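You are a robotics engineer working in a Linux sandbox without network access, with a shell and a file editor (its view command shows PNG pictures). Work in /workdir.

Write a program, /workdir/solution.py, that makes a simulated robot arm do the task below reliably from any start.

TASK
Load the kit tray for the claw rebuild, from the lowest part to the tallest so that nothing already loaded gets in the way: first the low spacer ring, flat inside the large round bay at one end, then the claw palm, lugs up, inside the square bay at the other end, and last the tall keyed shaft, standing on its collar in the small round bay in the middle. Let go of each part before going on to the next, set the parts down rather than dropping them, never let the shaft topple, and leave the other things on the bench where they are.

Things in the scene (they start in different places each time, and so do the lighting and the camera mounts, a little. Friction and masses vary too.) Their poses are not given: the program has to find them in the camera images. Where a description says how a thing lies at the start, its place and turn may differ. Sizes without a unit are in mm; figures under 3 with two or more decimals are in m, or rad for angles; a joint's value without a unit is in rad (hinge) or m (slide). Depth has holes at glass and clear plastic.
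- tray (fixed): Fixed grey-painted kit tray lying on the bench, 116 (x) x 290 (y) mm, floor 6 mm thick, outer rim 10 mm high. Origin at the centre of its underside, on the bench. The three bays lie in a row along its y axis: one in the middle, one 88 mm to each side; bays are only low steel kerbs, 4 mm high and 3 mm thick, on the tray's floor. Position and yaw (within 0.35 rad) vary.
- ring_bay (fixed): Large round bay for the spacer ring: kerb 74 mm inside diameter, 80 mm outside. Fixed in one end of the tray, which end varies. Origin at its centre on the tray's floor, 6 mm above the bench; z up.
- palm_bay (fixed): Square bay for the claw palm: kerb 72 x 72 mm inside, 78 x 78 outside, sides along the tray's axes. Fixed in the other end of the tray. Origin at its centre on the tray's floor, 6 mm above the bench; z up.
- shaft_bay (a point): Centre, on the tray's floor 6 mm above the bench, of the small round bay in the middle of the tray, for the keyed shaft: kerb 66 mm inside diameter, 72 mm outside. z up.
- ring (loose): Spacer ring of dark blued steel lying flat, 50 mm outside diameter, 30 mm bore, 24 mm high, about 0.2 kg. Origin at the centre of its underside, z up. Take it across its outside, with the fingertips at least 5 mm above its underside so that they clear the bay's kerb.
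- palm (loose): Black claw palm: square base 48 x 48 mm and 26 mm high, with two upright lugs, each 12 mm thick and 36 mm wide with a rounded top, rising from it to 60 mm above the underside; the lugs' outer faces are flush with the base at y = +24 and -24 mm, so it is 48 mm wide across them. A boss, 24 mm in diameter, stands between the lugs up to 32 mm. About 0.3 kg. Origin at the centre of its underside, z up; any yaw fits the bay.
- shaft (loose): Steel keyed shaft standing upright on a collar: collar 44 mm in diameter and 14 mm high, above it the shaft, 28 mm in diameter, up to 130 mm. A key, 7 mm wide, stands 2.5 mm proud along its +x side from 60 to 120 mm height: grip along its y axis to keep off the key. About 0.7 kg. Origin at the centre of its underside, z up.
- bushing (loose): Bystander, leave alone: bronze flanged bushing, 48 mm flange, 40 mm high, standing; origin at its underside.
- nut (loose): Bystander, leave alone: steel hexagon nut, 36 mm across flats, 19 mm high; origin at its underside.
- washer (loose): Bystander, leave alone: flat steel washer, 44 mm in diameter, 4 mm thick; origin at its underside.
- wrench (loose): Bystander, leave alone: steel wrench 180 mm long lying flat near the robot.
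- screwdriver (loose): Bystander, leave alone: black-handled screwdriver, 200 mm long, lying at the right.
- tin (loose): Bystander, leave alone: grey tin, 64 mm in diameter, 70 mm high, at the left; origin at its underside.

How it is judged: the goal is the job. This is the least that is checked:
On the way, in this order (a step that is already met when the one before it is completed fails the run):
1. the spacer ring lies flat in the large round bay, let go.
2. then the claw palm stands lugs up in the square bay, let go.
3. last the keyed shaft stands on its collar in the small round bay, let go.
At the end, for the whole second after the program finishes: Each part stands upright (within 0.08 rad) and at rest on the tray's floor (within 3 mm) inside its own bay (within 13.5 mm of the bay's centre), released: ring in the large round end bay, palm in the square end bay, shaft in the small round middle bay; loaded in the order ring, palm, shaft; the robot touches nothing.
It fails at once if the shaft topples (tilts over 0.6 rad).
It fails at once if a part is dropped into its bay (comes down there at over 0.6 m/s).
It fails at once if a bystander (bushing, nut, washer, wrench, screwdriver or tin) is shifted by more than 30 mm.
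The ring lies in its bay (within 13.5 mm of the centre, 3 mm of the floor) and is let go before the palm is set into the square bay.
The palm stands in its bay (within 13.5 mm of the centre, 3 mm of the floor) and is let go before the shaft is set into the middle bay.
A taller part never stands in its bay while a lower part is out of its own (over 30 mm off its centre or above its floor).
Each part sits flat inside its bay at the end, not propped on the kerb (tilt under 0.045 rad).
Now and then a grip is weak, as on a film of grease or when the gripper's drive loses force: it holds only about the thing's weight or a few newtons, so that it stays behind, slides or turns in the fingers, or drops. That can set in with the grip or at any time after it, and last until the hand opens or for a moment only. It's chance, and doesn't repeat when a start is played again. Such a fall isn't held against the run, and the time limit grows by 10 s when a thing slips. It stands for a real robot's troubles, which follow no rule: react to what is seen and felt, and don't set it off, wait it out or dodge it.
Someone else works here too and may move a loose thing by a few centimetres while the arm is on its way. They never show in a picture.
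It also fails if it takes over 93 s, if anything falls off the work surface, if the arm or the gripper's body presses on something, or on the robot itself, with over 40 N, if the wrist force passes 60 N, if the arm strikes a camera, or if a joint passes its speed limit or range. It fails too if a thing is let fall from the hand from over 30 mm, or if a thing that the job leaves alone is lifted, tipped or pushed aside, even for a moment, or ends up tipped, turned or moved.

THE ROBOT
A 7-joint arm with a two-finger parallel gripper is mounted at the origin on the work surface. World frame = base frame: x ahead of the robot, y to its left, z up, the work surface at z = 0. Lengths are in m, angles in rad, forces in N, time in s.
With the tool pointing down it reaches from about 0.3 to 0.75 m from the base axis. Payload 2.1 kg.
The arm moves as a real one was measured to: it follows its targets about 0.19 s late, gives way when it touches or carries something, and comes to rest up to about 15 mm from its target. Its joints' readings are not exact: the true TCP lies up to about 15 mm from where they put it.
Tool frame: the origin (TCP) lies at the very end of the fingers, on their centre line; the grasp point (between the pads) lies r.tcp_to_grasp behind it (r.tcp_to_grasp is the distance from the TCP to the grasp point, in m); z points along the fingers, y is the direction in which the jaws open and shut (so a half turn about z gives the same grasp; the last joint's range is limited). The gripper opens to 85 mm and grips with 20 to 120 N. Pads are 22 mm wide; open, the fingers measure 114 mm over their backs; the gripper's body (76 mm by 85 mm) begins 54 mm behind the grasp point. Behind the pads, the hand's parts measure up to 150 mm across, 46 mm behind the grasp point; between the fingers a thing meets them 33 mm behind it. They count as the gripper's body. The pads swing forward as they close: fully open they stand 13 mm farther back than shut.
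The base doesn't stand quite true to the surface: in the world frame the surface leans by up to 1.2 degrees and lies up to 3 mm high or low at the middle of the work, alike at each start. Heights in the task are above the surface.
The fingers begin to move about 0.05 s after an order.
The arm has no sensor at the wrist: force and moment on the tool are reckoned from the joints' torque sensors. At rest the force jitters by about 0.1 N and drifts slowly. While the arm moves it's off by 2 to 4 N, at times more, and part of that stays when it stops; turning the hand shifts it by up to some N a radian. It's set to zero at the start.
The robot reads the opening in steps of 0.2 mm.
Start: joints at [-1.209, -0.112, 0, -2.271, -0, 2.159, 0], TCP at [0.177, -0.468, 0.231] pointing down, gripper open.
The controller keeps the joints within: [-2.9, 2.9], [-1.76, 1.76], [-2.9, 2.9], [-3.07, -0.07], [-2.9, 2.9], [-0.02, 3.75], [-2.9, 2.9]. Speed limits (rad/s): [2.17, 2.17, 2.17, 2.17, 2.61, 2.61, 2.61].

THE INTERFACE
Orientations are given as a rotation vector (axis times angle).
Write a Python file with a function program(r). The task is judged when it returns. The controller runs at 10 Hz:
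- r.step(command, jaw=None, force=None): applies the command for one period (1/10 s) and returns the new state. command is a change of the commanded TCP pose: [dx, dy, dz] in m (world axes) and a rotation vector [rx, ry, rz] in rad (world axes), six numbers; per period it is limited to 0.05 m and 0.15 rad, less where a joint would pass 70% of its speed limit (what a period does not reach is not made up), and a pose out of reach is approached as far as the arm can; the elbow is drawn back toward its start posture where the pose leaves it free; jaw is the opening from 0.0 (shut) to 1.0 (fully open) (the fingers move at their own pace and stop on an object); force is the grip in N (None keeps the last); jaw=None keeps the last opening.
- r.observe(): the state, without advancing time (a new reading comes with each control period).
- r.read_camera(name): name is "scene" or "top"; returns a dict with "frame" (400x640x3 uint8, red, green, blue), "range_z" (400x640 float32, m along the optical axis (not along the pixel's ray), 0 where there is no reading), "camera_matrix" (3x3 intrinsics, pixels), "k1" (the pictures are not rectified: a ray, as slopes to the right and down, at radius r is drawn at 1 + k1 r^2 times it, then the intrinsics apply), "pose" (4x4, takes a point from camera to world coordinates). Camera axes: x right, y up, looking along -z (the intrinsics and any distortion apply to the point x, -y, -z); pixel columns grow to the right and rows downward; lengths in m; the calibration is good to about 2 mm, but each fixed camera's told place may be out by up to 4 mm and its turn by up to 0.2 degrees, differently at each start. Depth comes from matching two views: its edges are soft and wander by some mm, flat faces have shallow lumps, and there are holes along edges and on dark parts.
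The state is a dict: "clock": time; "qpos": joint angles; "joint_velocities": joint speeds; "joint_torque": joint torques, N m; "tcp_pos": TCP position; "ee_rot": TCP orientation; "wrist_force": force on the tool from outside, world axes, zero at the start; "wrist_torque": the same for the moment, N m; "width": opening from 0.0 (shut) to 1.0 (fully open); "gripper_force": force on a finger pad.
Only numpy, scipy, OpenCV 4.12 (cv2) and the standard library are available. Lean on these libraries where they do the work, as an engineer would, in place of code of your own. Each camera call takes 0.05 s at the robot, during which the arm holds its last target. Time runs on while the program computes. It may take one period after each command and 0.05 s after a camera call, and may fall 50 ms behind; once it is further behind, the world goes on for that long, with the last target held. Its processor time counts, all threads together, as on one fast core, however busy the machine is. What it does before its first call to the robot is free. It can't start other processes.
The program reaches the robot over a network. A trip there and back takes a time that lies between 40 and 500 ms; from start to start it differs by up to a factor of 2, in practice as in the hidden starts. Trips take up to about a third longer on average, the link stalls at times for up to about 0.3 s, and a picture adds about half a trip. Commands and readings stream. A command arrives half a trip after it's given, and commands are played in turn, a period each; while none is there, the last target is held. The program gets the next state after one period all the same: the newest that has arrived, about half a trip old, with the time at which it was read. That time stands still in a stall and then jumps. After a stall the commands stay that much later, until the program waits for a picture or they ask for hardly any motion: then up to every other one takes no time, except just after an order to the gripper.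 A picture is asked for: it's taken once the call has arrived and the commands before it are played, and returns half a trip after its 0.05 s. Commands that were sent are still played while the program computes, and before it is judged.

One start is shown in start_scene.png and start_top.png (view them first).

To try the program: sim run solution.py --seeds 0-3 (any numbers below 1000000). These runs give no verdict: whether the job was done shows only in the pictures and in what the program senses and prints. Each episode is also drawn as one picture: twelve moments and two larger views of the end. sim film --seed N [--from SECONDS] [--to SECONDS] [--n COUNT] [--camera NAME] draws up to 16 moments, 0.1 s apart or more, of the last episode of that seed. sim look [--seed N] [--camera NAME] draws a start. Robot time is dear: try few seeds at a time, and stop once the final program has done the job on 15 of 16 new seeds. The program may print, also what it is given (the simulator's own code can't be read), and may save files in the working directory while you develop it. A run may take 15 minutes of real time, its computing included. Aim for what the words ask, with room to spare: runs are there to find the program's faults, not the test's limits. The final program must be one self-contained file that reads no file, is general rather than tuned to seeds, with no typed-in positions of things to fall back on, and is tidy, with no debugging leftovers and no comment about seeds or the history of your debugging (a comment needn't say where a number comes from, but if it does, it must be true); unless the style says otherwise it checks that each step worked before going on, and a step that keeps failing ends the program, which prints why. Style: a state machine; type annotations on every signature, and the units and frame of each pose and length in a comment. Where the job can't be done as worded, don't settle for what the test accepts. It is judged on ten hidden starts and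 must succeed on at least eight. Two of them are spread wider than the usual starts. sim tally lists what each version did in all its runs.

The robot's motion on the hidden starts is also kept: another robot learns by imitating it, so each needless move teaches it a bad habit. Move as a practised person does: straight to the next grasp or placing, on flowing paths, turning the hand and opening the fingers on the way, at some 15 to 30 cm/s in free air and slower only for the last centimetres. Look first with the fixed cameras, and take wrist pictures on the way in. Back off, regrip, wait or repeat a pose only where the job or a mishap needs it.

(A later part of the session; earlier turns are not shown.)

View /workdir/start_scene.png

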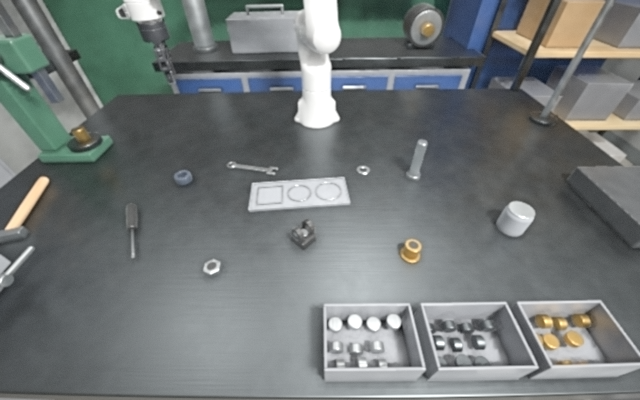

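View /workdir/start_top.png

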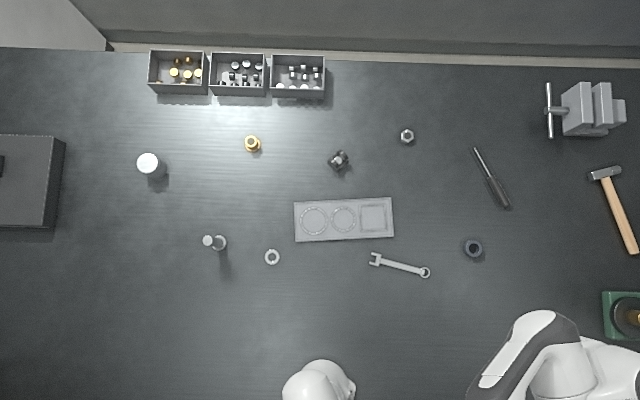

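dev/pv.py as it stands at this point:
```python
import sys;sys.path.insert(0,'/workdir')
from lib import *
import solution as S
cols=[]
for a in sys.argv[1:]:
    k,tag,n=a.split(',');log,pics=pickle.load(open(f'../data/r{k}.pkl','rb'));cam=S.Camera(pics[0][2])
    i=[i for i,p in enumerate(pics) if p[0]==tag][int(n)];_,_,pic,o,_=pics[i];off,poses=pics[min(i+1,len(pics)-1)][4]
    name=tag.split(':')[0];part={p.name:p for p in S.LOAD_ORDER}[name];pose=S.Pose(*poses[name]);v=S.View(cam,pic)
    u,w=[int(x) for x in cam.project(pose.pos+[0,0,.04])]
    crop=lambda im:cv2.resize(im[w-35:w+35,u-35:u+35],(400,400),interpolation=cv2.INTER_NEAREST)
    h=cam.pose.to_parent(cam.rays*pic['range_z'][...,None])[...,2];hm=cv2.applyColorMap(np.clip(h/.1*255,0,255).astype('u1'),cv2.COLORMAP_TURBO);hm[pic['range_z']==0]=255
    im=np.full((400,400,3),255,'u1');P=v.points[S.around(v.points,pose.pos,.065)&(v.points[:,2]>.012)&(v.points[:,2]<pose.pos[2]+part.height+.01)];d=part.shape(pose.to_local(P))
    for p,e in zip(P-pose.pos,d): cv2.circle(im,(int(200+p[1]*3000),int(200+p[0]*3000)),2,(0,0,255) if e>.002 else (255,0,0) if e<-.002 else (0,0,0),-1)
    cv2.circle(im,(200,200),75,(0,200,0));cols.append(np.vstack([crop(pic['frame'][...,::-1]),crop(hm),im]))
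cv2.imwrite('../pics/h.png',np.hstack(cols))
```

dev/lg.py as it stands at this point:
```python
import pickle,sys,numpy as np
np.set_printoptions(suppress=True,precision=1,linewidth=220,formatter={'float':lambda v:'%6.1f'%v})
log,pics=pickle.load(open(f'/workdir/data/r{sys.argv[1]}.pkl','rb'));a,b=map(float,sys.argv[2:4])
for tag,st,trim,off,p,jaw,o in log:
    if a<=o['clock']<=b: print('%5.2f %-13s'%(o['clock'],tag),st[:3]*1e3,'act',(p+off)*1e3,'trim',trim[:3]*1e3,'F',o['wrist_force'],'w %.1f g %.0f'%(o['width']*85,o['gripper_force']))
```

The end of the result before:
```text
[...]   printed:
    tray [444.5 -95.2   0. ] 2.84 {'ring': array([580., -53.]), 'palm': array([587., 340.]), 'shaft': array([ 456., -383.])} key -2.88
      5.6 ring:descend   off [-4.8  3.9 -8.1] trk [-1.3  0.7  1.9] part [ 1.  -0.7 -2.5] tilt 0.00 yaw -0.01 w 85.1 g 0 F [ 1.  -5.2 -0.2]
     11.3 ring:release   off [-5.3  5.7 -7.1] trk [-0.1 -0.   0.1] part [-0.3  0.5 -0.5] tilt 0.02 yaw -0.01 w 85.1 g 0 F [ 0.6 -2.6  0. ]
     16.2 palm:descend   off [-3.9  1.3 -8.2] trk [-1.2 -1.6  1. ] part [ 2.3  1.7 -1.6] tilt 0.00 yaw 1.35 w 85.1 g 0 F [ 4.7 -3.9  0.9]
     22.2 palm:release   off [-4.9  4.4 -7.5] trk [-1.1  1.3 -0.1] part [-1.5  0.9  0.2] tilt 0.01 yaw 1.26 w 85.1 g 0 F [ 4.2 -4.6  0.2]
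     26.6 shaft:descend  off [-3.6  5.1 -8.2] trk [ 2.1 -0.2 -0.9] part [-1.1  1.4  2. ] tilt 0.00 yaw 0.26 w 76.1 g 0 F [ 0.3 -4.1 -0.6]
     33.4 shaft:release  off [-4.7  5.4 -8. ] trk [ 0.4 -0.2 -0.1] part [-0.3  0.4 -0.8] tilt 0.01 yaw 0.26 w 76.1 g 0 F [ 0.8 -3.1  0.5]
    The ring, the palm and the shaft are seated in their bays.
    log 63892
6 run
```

```bash
cd /workdir; sed -n 782p solution.py; cat > dev/inj.py <<'E'

_step=_Rec.step;_cnt={}
def _inj(s,c,jaw=None,force=None):
    n=_cnt[s.tag]=_cnt.get(s.tag,0)+1;j=s.job
    if s.tag=='shaft:approach' and n==1 and KEY: pass
    if s.tag in DROP:
        k=DROP[s.tag]
        if n==k: jaw=(j.part.grip_width+.004)/.085;print('inject drop',s.tag)
        if n==k+2: jaw=0.
    o=_step(s,c,jaw,force)
    if s.tag in WEAK and n==WEAK[s.tag]: o=dict(o,gripper_force=8.);print('inject weak',s.tag)
    return o
_Rec.step=_inj
if KEY:
    _fk=find_key
    def find_key(a,b): return _fk(a,b)+1.4
E
mk(){ (cat solution.py; echo "VERB='descend grip lift release regrip search'"; echo "$1"; cat dev/rec.py dev/inj.py) > $2; }
mk "KEY=1;DROP={'ring:carry':9};WEAK={'palm:lift':6}" dev/i1.py; mk "KEY=0;DROP={'palm:carry':10,'shaft:carry':10};WEAK={'shaft:lift':5}" dev/i2.py
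sim run dev/i1.py --seeds 19 | cut -c1-170; sim run dev/i2.py --seeds 20-21 | cut -c1-170
```

```text
            if abs(self.opening - before) < 0.0005 and self.opening < start - 0.003 and (squeezing or count > 9):
seed 19: ran (44.03 s, 0.33 s of it while the program computed)
  peaks (forces smoothed over 0.04 s; joint_speed as a share of its limit): {'wrist_N': 8.86, 'joint_speed': 0.51}
  printed:
    tray [484.1  37.1   0. ] 2.83 {'ring': array([ 363., -425.]), 'palm': array([685.,  48.]), 'shaft': array([396., 407.])} key 1.75
      4.5 ring:descend   off [-4.   6.6 -1.8] trk [-0.8  1.8  1.6] part [ 1.2 -1.8 -1.4] tilt 0.00 yaw 0.10 w 85.1 g 0 F [-1.5  1.1 -0.3]
      5.0 ring:grip      off [-4.   6.6 -1.8] trk [0.7 0.7 2.6] part [-0.3 -0.7 -2.4] tilt 0.00 yaw 0.10 w 46.8 g 67 F [-3.4  2.7 12.2]
      5.8 ring:lift      off [-3.9  5.7 -1.4] trk [ 0.4  0.4 -8.3] part [-0.1  2.  -7.1] tilt 0.03 yaw 0.10 w 46.8 g 64 F [-0.8 -0.  -3.6]
    inject drop ring:carry
    7.5 s, ring: it slipped out on the way
      8.7 ring:search    off [-5.3  5.6 -1.7] trk [ 0.8 -1.4 -3.3] part [-11.2 -46.8 -44.9] tilt 0.00 yaw 0.10 w 85.1 g 0 F [-1.4  0.6 -1.5]
     10.9 ring:descend   off [-5.5  5.8 -2.9] trk [0.1 1.7 1.9] part [ 0.6 -0.9 -1.8] tilt 0.00 yaw 0.15 w 85.1 g 0 F [-1.2  1.4 -1.7]
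     11.3 ring:grip      off [-5.5  5.8 -2.9] trk [1.4 0.1 3.1] part [-0.7  0.8 -3. ] tilt 0.00 yaw 0.15 w 46.8 g 63 F [-0.5  0.5 -3.1]
     12.3 ring:lift      off [-5.3  5.6 -2.7] trk [ 0.6  0.1 -6.1] part [-0.7  2.3 -4.9] tilt 0.02 yaw 0.15 w 46.8 g 63 F [-0.3 -0.1 -2.9]
     16.5 ring:release   off [-6.8  4.7 -2.8] trk [ 0.5 -1.6 -0. ] part [ 0.1 -0.9 -0.2] tilt 0.01 yaw 0.15 w 85.1 g 0 F [-1.8  1.  -0.5]
     20.3 palm:descend   off [-6.6  4.3 -5. ] trk [-1.1 -0.5  1.1] part [ 1.4  0.  -1.2] tilt 0.00 yaw 0.28 w 85.1 g 0 F [-1.8  0.7 -1.1]
     20.8 palm:grip      off [-6.6  4.3 -5. ] trk [ 1.4 -0.6  3.2] part [-1.   0.1 -3.3] tilt 0.00 yaw 0.28 w 46.6 g 76 F [ 0.2  0.1 -2.9]
    inject weak palm:lift
    21.9 s, palm: the grip has weakened
     21.9 palm:lift      off [-7.   3.7 -5.5] trk [-1.2  0.3  0.8] part [ 0.8  0.5 -0.3] tilt 0.03 yaw 0.28 w 46.6 g 76 F [-0.2  0.2 -4.5]
     23.5 palm:regrip    off [-7.   3.7 -5.5] trk [-0.   0.3 -0.1] part [-0.4  0.5 14.5] tilt 0.03 yaw 0.28 w 84.9 g 0 F [-1.3  0.7 -0.9]
     24.0 palm:descend   off [-6.8  4.  -5.5] trk [ 0.1 -1.5  2.3] part [-0.3  1.4 -2.2] tilt 0.00 yaw 0.27 w 85.1 g 0 F [-1.   0.5 -1.2]
     24.5 palm:grip      off [-6.8  4.  -5.5] trk [ 1.4 -1.2  3.3] part [-1.6  1.1 -3.2] tilt 0.00 yaw 0.27 w 46.6 g 76 F [-0.9  0.2 -3.4]
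     25.4 palm:lift      off [-6.8  4.1 -5.8] trk [ 2.3  0.  -4.6] part [ 0.3 -0.  -3.6] tilt 0.02 yaw 0.27 w 46.6 g 76 F [-1.7  0.9 -3.8]
     29.5 palm:release   off [-7.1  0.2 -3.1] trk [-0.1 -0.7 -0.1] part [ 1.  -1.9 -0.7] tilt 0.02 yaw -0.32 w 85.1 g 0 F [ 0.   0.1 -1.8]
    32.1 s, shaft: it is not where it was
     34.1 shaft:search   off [-6.9  0.5 -5.7] trk [2.  0.9 1.3] part [  -2.6   -1.2 -156.9] tilt 0.01 yaw -1.29 w 76.1 g 0 F [ 1.8  0.4 -1.7]
     36.7 shaft:descend  off [-5.4  0.3 -4.3] trk [-0.3 -0.4 -0.7] part [-1.2  0.6 -0.6] tilt 0.01 yaw -1.29 w 76.1 g 0 F [ 0.5  0.4 -1.3]
    37.7 s, shaft: a pad is on the key
     37.7 shaft:grip     off [-5.4  0.3 -4.3] trk [ 0.8  0.4 -1. ] part [-2.3 -0.2 -0.3] tilt 0.01 yaw -1.29 w 70.7 g 0 F [ 0.6  0.4 -1.1]
    40.6 s, shaft: it is not where it was
    Stopped: the shaft is not to be seen standing upright on the bench.
    log 80835
seed 19 drawn, picture: /workdir/pics/film_33_19.png
1 run
seed 20: ran (20.72 s, 0.3 s of it while the program computed)
  peaks (forces smoothed over 0.04 s; joint_speed as a share of its limit): {'wrist_N': 12.39, 'joint_speed': 0.41}; upsets: ['ring was moved 26 mm at 1.4 s']
  printed:
    tray [ 478.9 -108.1    0. ] -3.13 {'ring': array([ 359., -334.]), 'palm': array([653., -25.]), 'shaft': array([504., 318.])} key -0.87
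      4.3 ring:descend   off [-4.6  1.5 -1.2] trk [-0.8  1.3  0.5] part [ 1.7 -1.5 -0.4] tilt 0.00 yaw -0.03 w 85.1 g 0 F [-3.7 -4.6  0.6]
      4.8 ring:grip      off [-4.6  1.5 -1.2] trk [ 0.2 -0.2  1.7] part [ 0.7 -0.  -1.7] tilt 0.00 yaw -0.03 w 47.3 g 62 F [-3.9 -4.3 -0.9]
      5.7 ring:lift      off [-3.8  2.1 -4.1] trk [ 0.6 -0.5 -6.8] part [ 1.1  1.8 -4. ] tilt 0.04 yaw -0.03 w 47.3 g 62 F [-4.2 -3.7 -0.6]
      9.6 ring:release   off [-5.   1.4 -3.6] trk [ 1.8 -1.9  1.1] part [ 0.7 -0.7 -0.8] tilt 0.02 yaw -0.03 w 85.1 g 0 F [-4.1 -4.7  1.1]
     13.3 palm:descend   off [-4.6  0.5 -4.7] trk [-1.6 -1.   1.1] part [ 1.2 -0.1 -1.5] tilt 0.00 yaw -0.67 w 85.1 g 0 F [-3.6 -0.1  0.3]
     13.8 palm:grip      off [-4.6  0.5 -4.7] trk [ 0.9 -0.9  2.9] part [-1.3 -0.2 -3.4] tilt 0.00 yaw -0.67 w 46.6 g 76 F [-2.8 -0.8 -2.4]
     14.7 palm:lift      off [-4.2  0.6 -5.9] trk [ 0.6 -0.8 -8. ] part [-1.2 -0.5 -5.9] tilt 0.01 yaw -0.67 w 46.6 g 77 F [-2.9 -1.  -1.8]
    inject drop palm:carry
    16.5 s, palm: it slipped out on the way
    Stopped: the palm is not to be seen standing upright on the bench.
    log 64330
seed 21: ran (53.97 s, 0.29 s of it while the program computed)
  peaks (forces smoothed over 0.04 s; joint_speed as a share of its limit): {'wrist_N': 12.22, 'joint_speed': 0.51}
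  printed:
    tray [463.7  99.6   0. ] 2.85 {'ring': array([708., -56.]), 'palm': array([ 441., -348.]), 'shaft': array([399., 398.])} key 2.62
      5.5 ring:descend   off [-6.3  2.5 -3.1] trk [-1.7 -0.7  1.9] part [ 2.   0.3 -2.1] tilt 0.00 yaw -0.13 w 85.1 g 0 F [-0.3  1.4  0.3]
      6.0 ring:grip      off [-6.3  2.5 -3.1] trk [-0.2 -1.3  2.9] part [ 0.4  0.8 -3.1] tilt 0.00 yaw -0.13 w 46.8 g 62 F [-0.7  1.  -1.3]
      6.8 ring:lift      off [-6.4  3.1 -4.4] trk [ 2.7 -0.5 -5.2] part [ 1.9  1.1 -5.6] tilt 0.02 yaw -0.13 w 46.8 g 62 F [-0.6  0.9 -1.5]
     11.2 ring:release   off [-7.1  1.6 -1. ] trk [-0.4 -0.4  0.6] part [-0.4 -0.3 -0.9] tilt 0.01 yaw -0.13 w 85.1 g 0 F [-0.8  1.   0.6]
     15.4 palm:descend   off [-5.9  2.3 -3. ] trk [0.  1.8 1.6] part [ 0.1 -0.3 -0.9] tilt 0.00 yaw 0.92 w 85.1 g 0 F [-1.3  0.  -0.2]
     15.9 palm:grip      off [-5.9  2.3 -3. ] trk [2.1 0.5 3.3] part [-2.   1.  -2.6] tilt 0.00 yaw 0.92 w 46.6 g 77 F [-0.9 -0.1 -1. ]
     16.7 palm:lift      off [-6.2  2.5 -3.5] trk [ 0.8  0.8 -7.1] part [-1.1  1.9 -5.8] tilt 0.03 yaw 0.92 w 46.6 g 68 F [-1.5  0.3 -1. ]
    inject drop palm:carry
    18.5 s, palm: it slipped out on the way
     21.4 palm:search    off [-5.1  2.8 -4.1] trk [ 1.3 -0.6  1.8] part [ -35.2  -43.1 -161.1] tilt 0.01 yaw 1.06 w 85.1 g 0 F [-2.5 -0.1  0.3]
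     24.7 palm:descend   off [-6.4  3.1 -2.5] trk [-1.   1.2  0.8] part [ 1.2 -1.6 -1.4] tilt 0.00 yaw 0.79 w 85.1 g 0 F [-1.9  0.1 -0.1]
     25.2 palm:grip      off [-6.4  3.1 -2.5] trk [1.2 0.4 2.5] part [-1.  -0.8 -3.1] tilt 0.00 yaw 0.79 w 46.6 g 77 F [-1.9 -0.1 -1.9]
     26.1 palm:lift      off [-6.9  3.2 -3.7] trk [-0.   0.4 -5.8] part [-1.9  0.5 -5.4] tilt 0.03 yaw 0.79 w 46.6 g 77 F [-1.6  0.1 -2.1]
     31.1 palm:release   off [-6.6 -1.1 -3.6] trk [ 0.3 -2.4 -0.3] part [ 0.5 -3.  -0.1] tilt 0.00 yaw 1.25 w 85.1 g 0 F [-1.4 -0.8 -0.2]
     35.8 shaft:descend  off [-4.9 -1.2 -1.9] trk [ 1.8  0.3 -0.5] part [-2.3 -1.  -0.7] tilt 0.00 yaw -0.42 w 76.1 g 0 F [-1.1  0.9  0.9]
    36.8 s, shaft: a pad is on the key
     36.8 shaft:grip     off [-4.9 -1.2 -1.9] trk [ 2.8  0.7 -0.8] part [-3.3 -1.4 -0.4] tilt 0.00 yaw -0.42 w 70.7 g 0 F [-0.1  1.4  1.4]
     41.0 shaft:descend  off [-4.8 -0.8 -2.6] trk [ 0.3 -1.3 -0.5] part [-0.7  0.4  0.3] tilt 0.00 yaw 1.05 w 76.1 g 0 F [-1.5 -0.4  0.8]
     41.5 shaft:grip     off [-4.8 -0.8 -2.6] trk [ 1.2 -1.  -0.1] part [-1.6  0.1 -0. ] tilt 0.00 yaw 1.05 w 25.1 g 99 F [-1.3  0.3  0.5]
    inject weak shaft:lift
    42.6 s, shaft: the grip has weakened
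     42.6 shaft:lift     off [-5.2 -0.4 -2.2] trk [-1.8 -3.8  1.1] part [-1.9  0.5  0.8] tilt 0.01 yaw 1.05 w 25.1 g 99 F [-1.1 -0.4 -6. ]
     44.1 shaft:regrip   off [-5.2 -0.4 -2.2] trk [ 1.1 -0.6  0.1] part [-4.8 -2.7 12.5] tilt 0.01 yaw 1.05 w 68.8 g 0 F [-1.9  0.4 -0.7]
    44.2 s, shaft: it is not where it was
     45.4 shaft:search   off [-5.3 -2.  -3. ] trk [3.  2.4 0.4] part [ -5.3  -3.1 -57.7] tilt 0.01 yaw 1.05 w 76.1 g 0 F [-2.1 -1.  -0.4]
     46.9 shaft:descend  off [-4.7 -0.3 -4. ] trk [ 0.2 -0.7 -0.3] part [-0.9 -1.   1.3] tilt 0.01 yaw 1.05 w 76.1 g 0 F [-2.7 -0.3  0.1]
     47.5 shaft:grip     off [-4.7 -0.3 -4. ] trk [ 1.3 -0.4  0.2] part [-1.9 -1.3  0.8] tilt 0.01 yaw 1.05 w 25.1 g 99 F [-2.5 -0.2  0.4]
     48.3 shaft:lift     off [-5.  -0.5 -3. ] trk [-0.7 -1.3 -7.4] part [-2.8 -0.7 -3.6] tilt 0.01 yaw 1.05 w 25.1 g 99 F [-1.2 -2.6 -5. ]
    inject drop shaft:carry
    50.1 s, shaft: it slipped out on the way
    Stopped: the shaft is not to be seen standing upright on the bench.
    log 53421
seed 20 drawn, picture: /workdir/pics/film_35_20.png
seed 21 drawn, picture: /workdir/pics/film_35_21.png
2 run
```

View /workdir/pics/film_35_20.png

```bash
cd /workdir; sim film --seed 21 --from 49 --to 51.2 --n 12; cd dev; python3 pv.py 80835,shaft:align,0 80835,shaft:align,1 53421,shaft:align,2 53421,palm:search,0 64330,palm:search,2; python3 lg.py 53421 49 50.5 | cut -c1-150;python3 lg.py 53421 36.0 36.9 | cut -c1-150
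```

View /workdir/pics/h.png

View /workdir/pics/film_35_21.png

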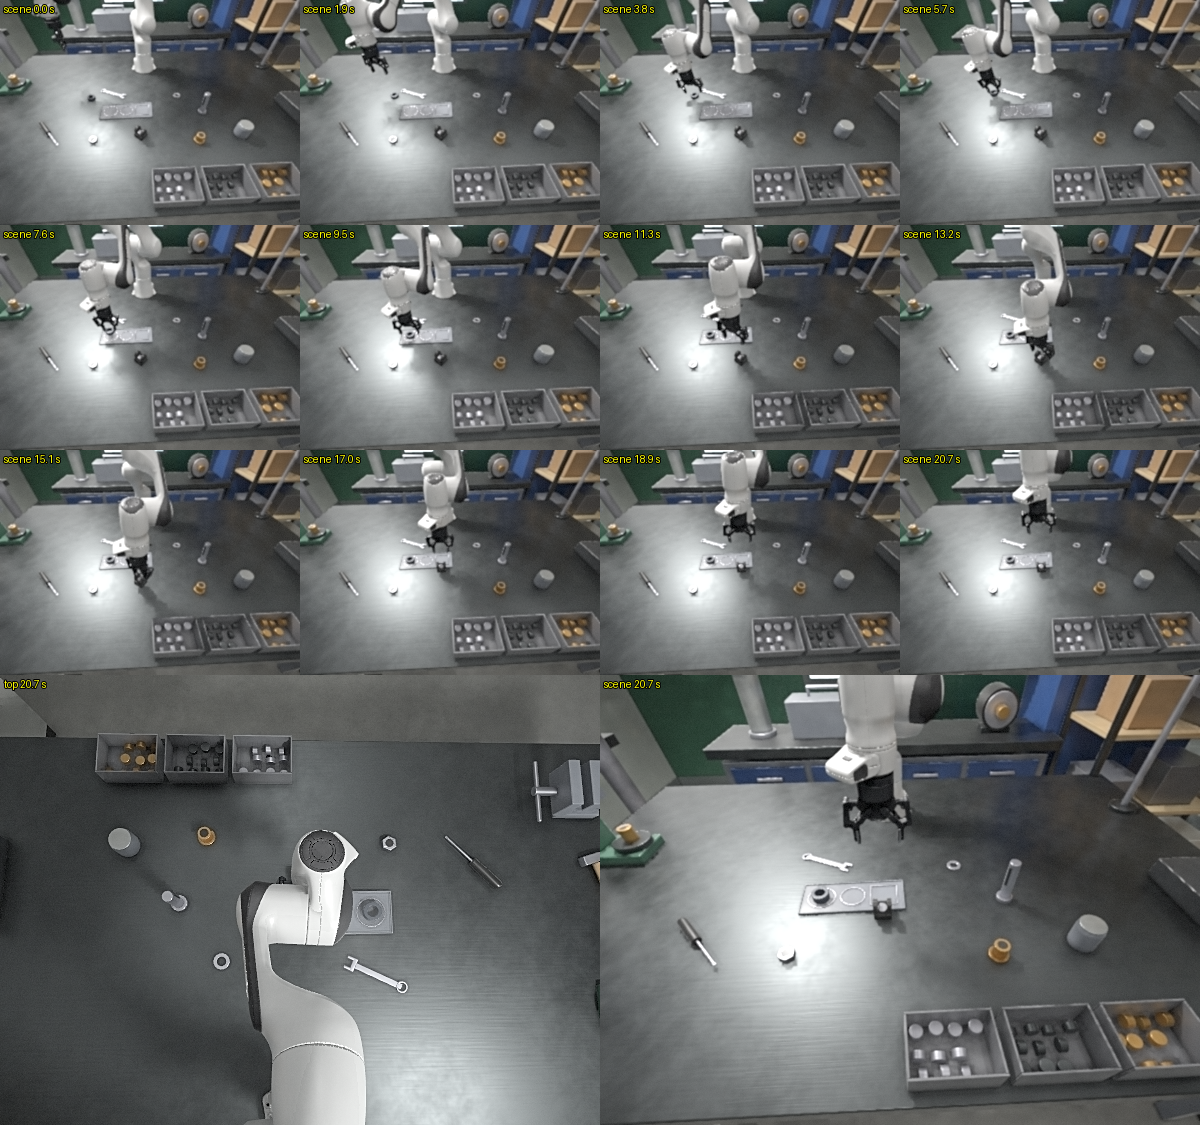

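```text
picture: /workdir/pics/part_0_21.png
49.03 shaft:carry   [ 359.3  345.9  134.0] act [ 386.2  379.7  128.5] trim [   1.3    2.7   13.8] F [  -0.9    0.6   -6.1] w 25.1 g 99
49.13 shaft:carry   [ 350.2  330.4  134.0] act [ 378.7  368.6  129.1] trim [   1.7    2.4   14.3] F [  -2.0    0.2   -5.9] w 25.1 g 99
49.23 shaft:carry   [ 342.1  314.3  134.0] act [ 370.1  355.0  130.0] trim [   1.9    2.2   14.7] F [  -0.8    1.4   -6.9] w 25.1 g 99
49.33 shaft:carry   [ 335.3  297.7  134.0] act [ 361.6  341.0  130.9] trim [   2.1    2.1   15.1] F [  -2.4   -0.0   -6.4] w 25.1 g 99
49.42 shaft:carry   [ 330.2  280.4  134.0] act [ 353.8  325.6  133.9] trim [   2.2    1.9   15.3] F [  -1.9   -0.8   -0.1] w 31.9 g 0
49.53 shaft:carry   [ 327.2  262.7  134.0] act [ 347.5  308.6  140.4] trim [   2.6    1.5   15.3] F [  -2.0    0.7    0.2] w 31.5 g 0
49.63 shaft:carry   [ 326.6  244.7  134.0] act [ 342.2  291.4  144.6] trim [   3.5    0.4   14.6] F [  -1.3   -1.0    0.2] w 17.6 g 0
49.73 shaft:carry   [ 332.8  263.4  138.2] act [ 338.0  273.3  146.1] trim [   3.5    0.4   14.6] F [  -1.6    0.7    1.3] w 2.7 g 0
49.83 shaft:carry   [ 337.0  275.8  141.1] act [ 335.7  259.4  146.7] trim [   3.5    0.4   14.6] F [  -2.1   -1.8   -1.3] w 0.0 g 0
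49.93 shaft:carry   [ 337.0  275.8  141.1] act [ 336.6  258.4  150.4] trim [   3.5    0.4   14.6] F [  -2.4   -0.5   -0.3] w 0.0 g 0
50.03 shaft:carry   [ 337.0  275.8  141.1] act [ 338.2  264.7  154.2] trim [   3.5    0.4   14.6] F [  -2.4    0.8    0.4] w 0.0 g 0
50.25 shaft:search  [ 336.8  274.2  143.4] act [ 338.7  269.3  159.2] trim [   3.5    0.4   14.6] F [  -1.5    0.8   -0.1] w 0.5 g 0
50.35 shaft:search  [ 336.8  274.2  143.4] act [ 338.6  269.2  158.8] trim [   3.5    0.4   14.6] F [  -1.9    0.9   -0.0] w 14.4 g 0
50.45 shaft:search  [ 336.8  274.2  143.4] act [ 338.5  269.1  158.4] trim [   3.5    0.4   14.6] F [  -2.0    1.0    0.0] w 29.5 g 0
36.02 shaft:grip    [ 398.9  398.3  105.2] act [ 400.9  399.2  104.9] trim [   3.2    2.7   -0.2] F [  -0.7    1.5    0.8] w 62.2 g 0
36.11 shaft:grip    [ 398.9  398.3  105.2] act [ 401.0  399.2  104.8] trim [   3.2    2.7   -0.2] F [  -0.8    1.5    0.8] w 48.5 g 0
36.22 shaft:grip    [ 398.9  398.3  105.2] act [ 401.4  399.5  105.0] trim [   3.2    2.7   -0.2] F [  -0.4    1.8    1.8] w 31.9 g 1
36.32 shaft:grip    [ 398.9  398.3  105.2] act [ 401.8  400.3  105.7] trim [   3.2    2.7   -0.2] F [  -0.4    0.3    1.2] w 27.3 g 99
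36.42 shaft:grip    [ 398.9  398.3  105.2] act [ 401.9  400.2  105.6] trim [   3.2    2.7   -0.2] F [  -0.6    0.9    1.2] w 27.3 g 100
36.52 shaft:grip    [ 398.9  398.3  105.2] act [ 401.9  400.3  105.6] trim [   3.2    2.7   -0.2] F [   0.2    2.0   -2.8] w 27.8 g 76
36.62 shaft:grip    [ 398.9  398.3  105.2] act [ 401.3  399.3  104.4] trim [   3.2    2.7   -0.2] F [  -0.2    1.3    1.2] w 41.7 g 0
36.72 shaft:grip    [ 398.9  398.3  105.2] act [ 401.5  399.1  104.5] trim [   3.2    2.7   -0.2] F [  -0.1    1.4    1.6] w 56.3 g 0
36.82 shaft:grip    [ 398.9  398.3  105.2] act [ 401.7  399.0  104.4] trim [   3.2    2.7   -0.2] F [  -0.1    1.4    1.4] w 70.7 g 0
```

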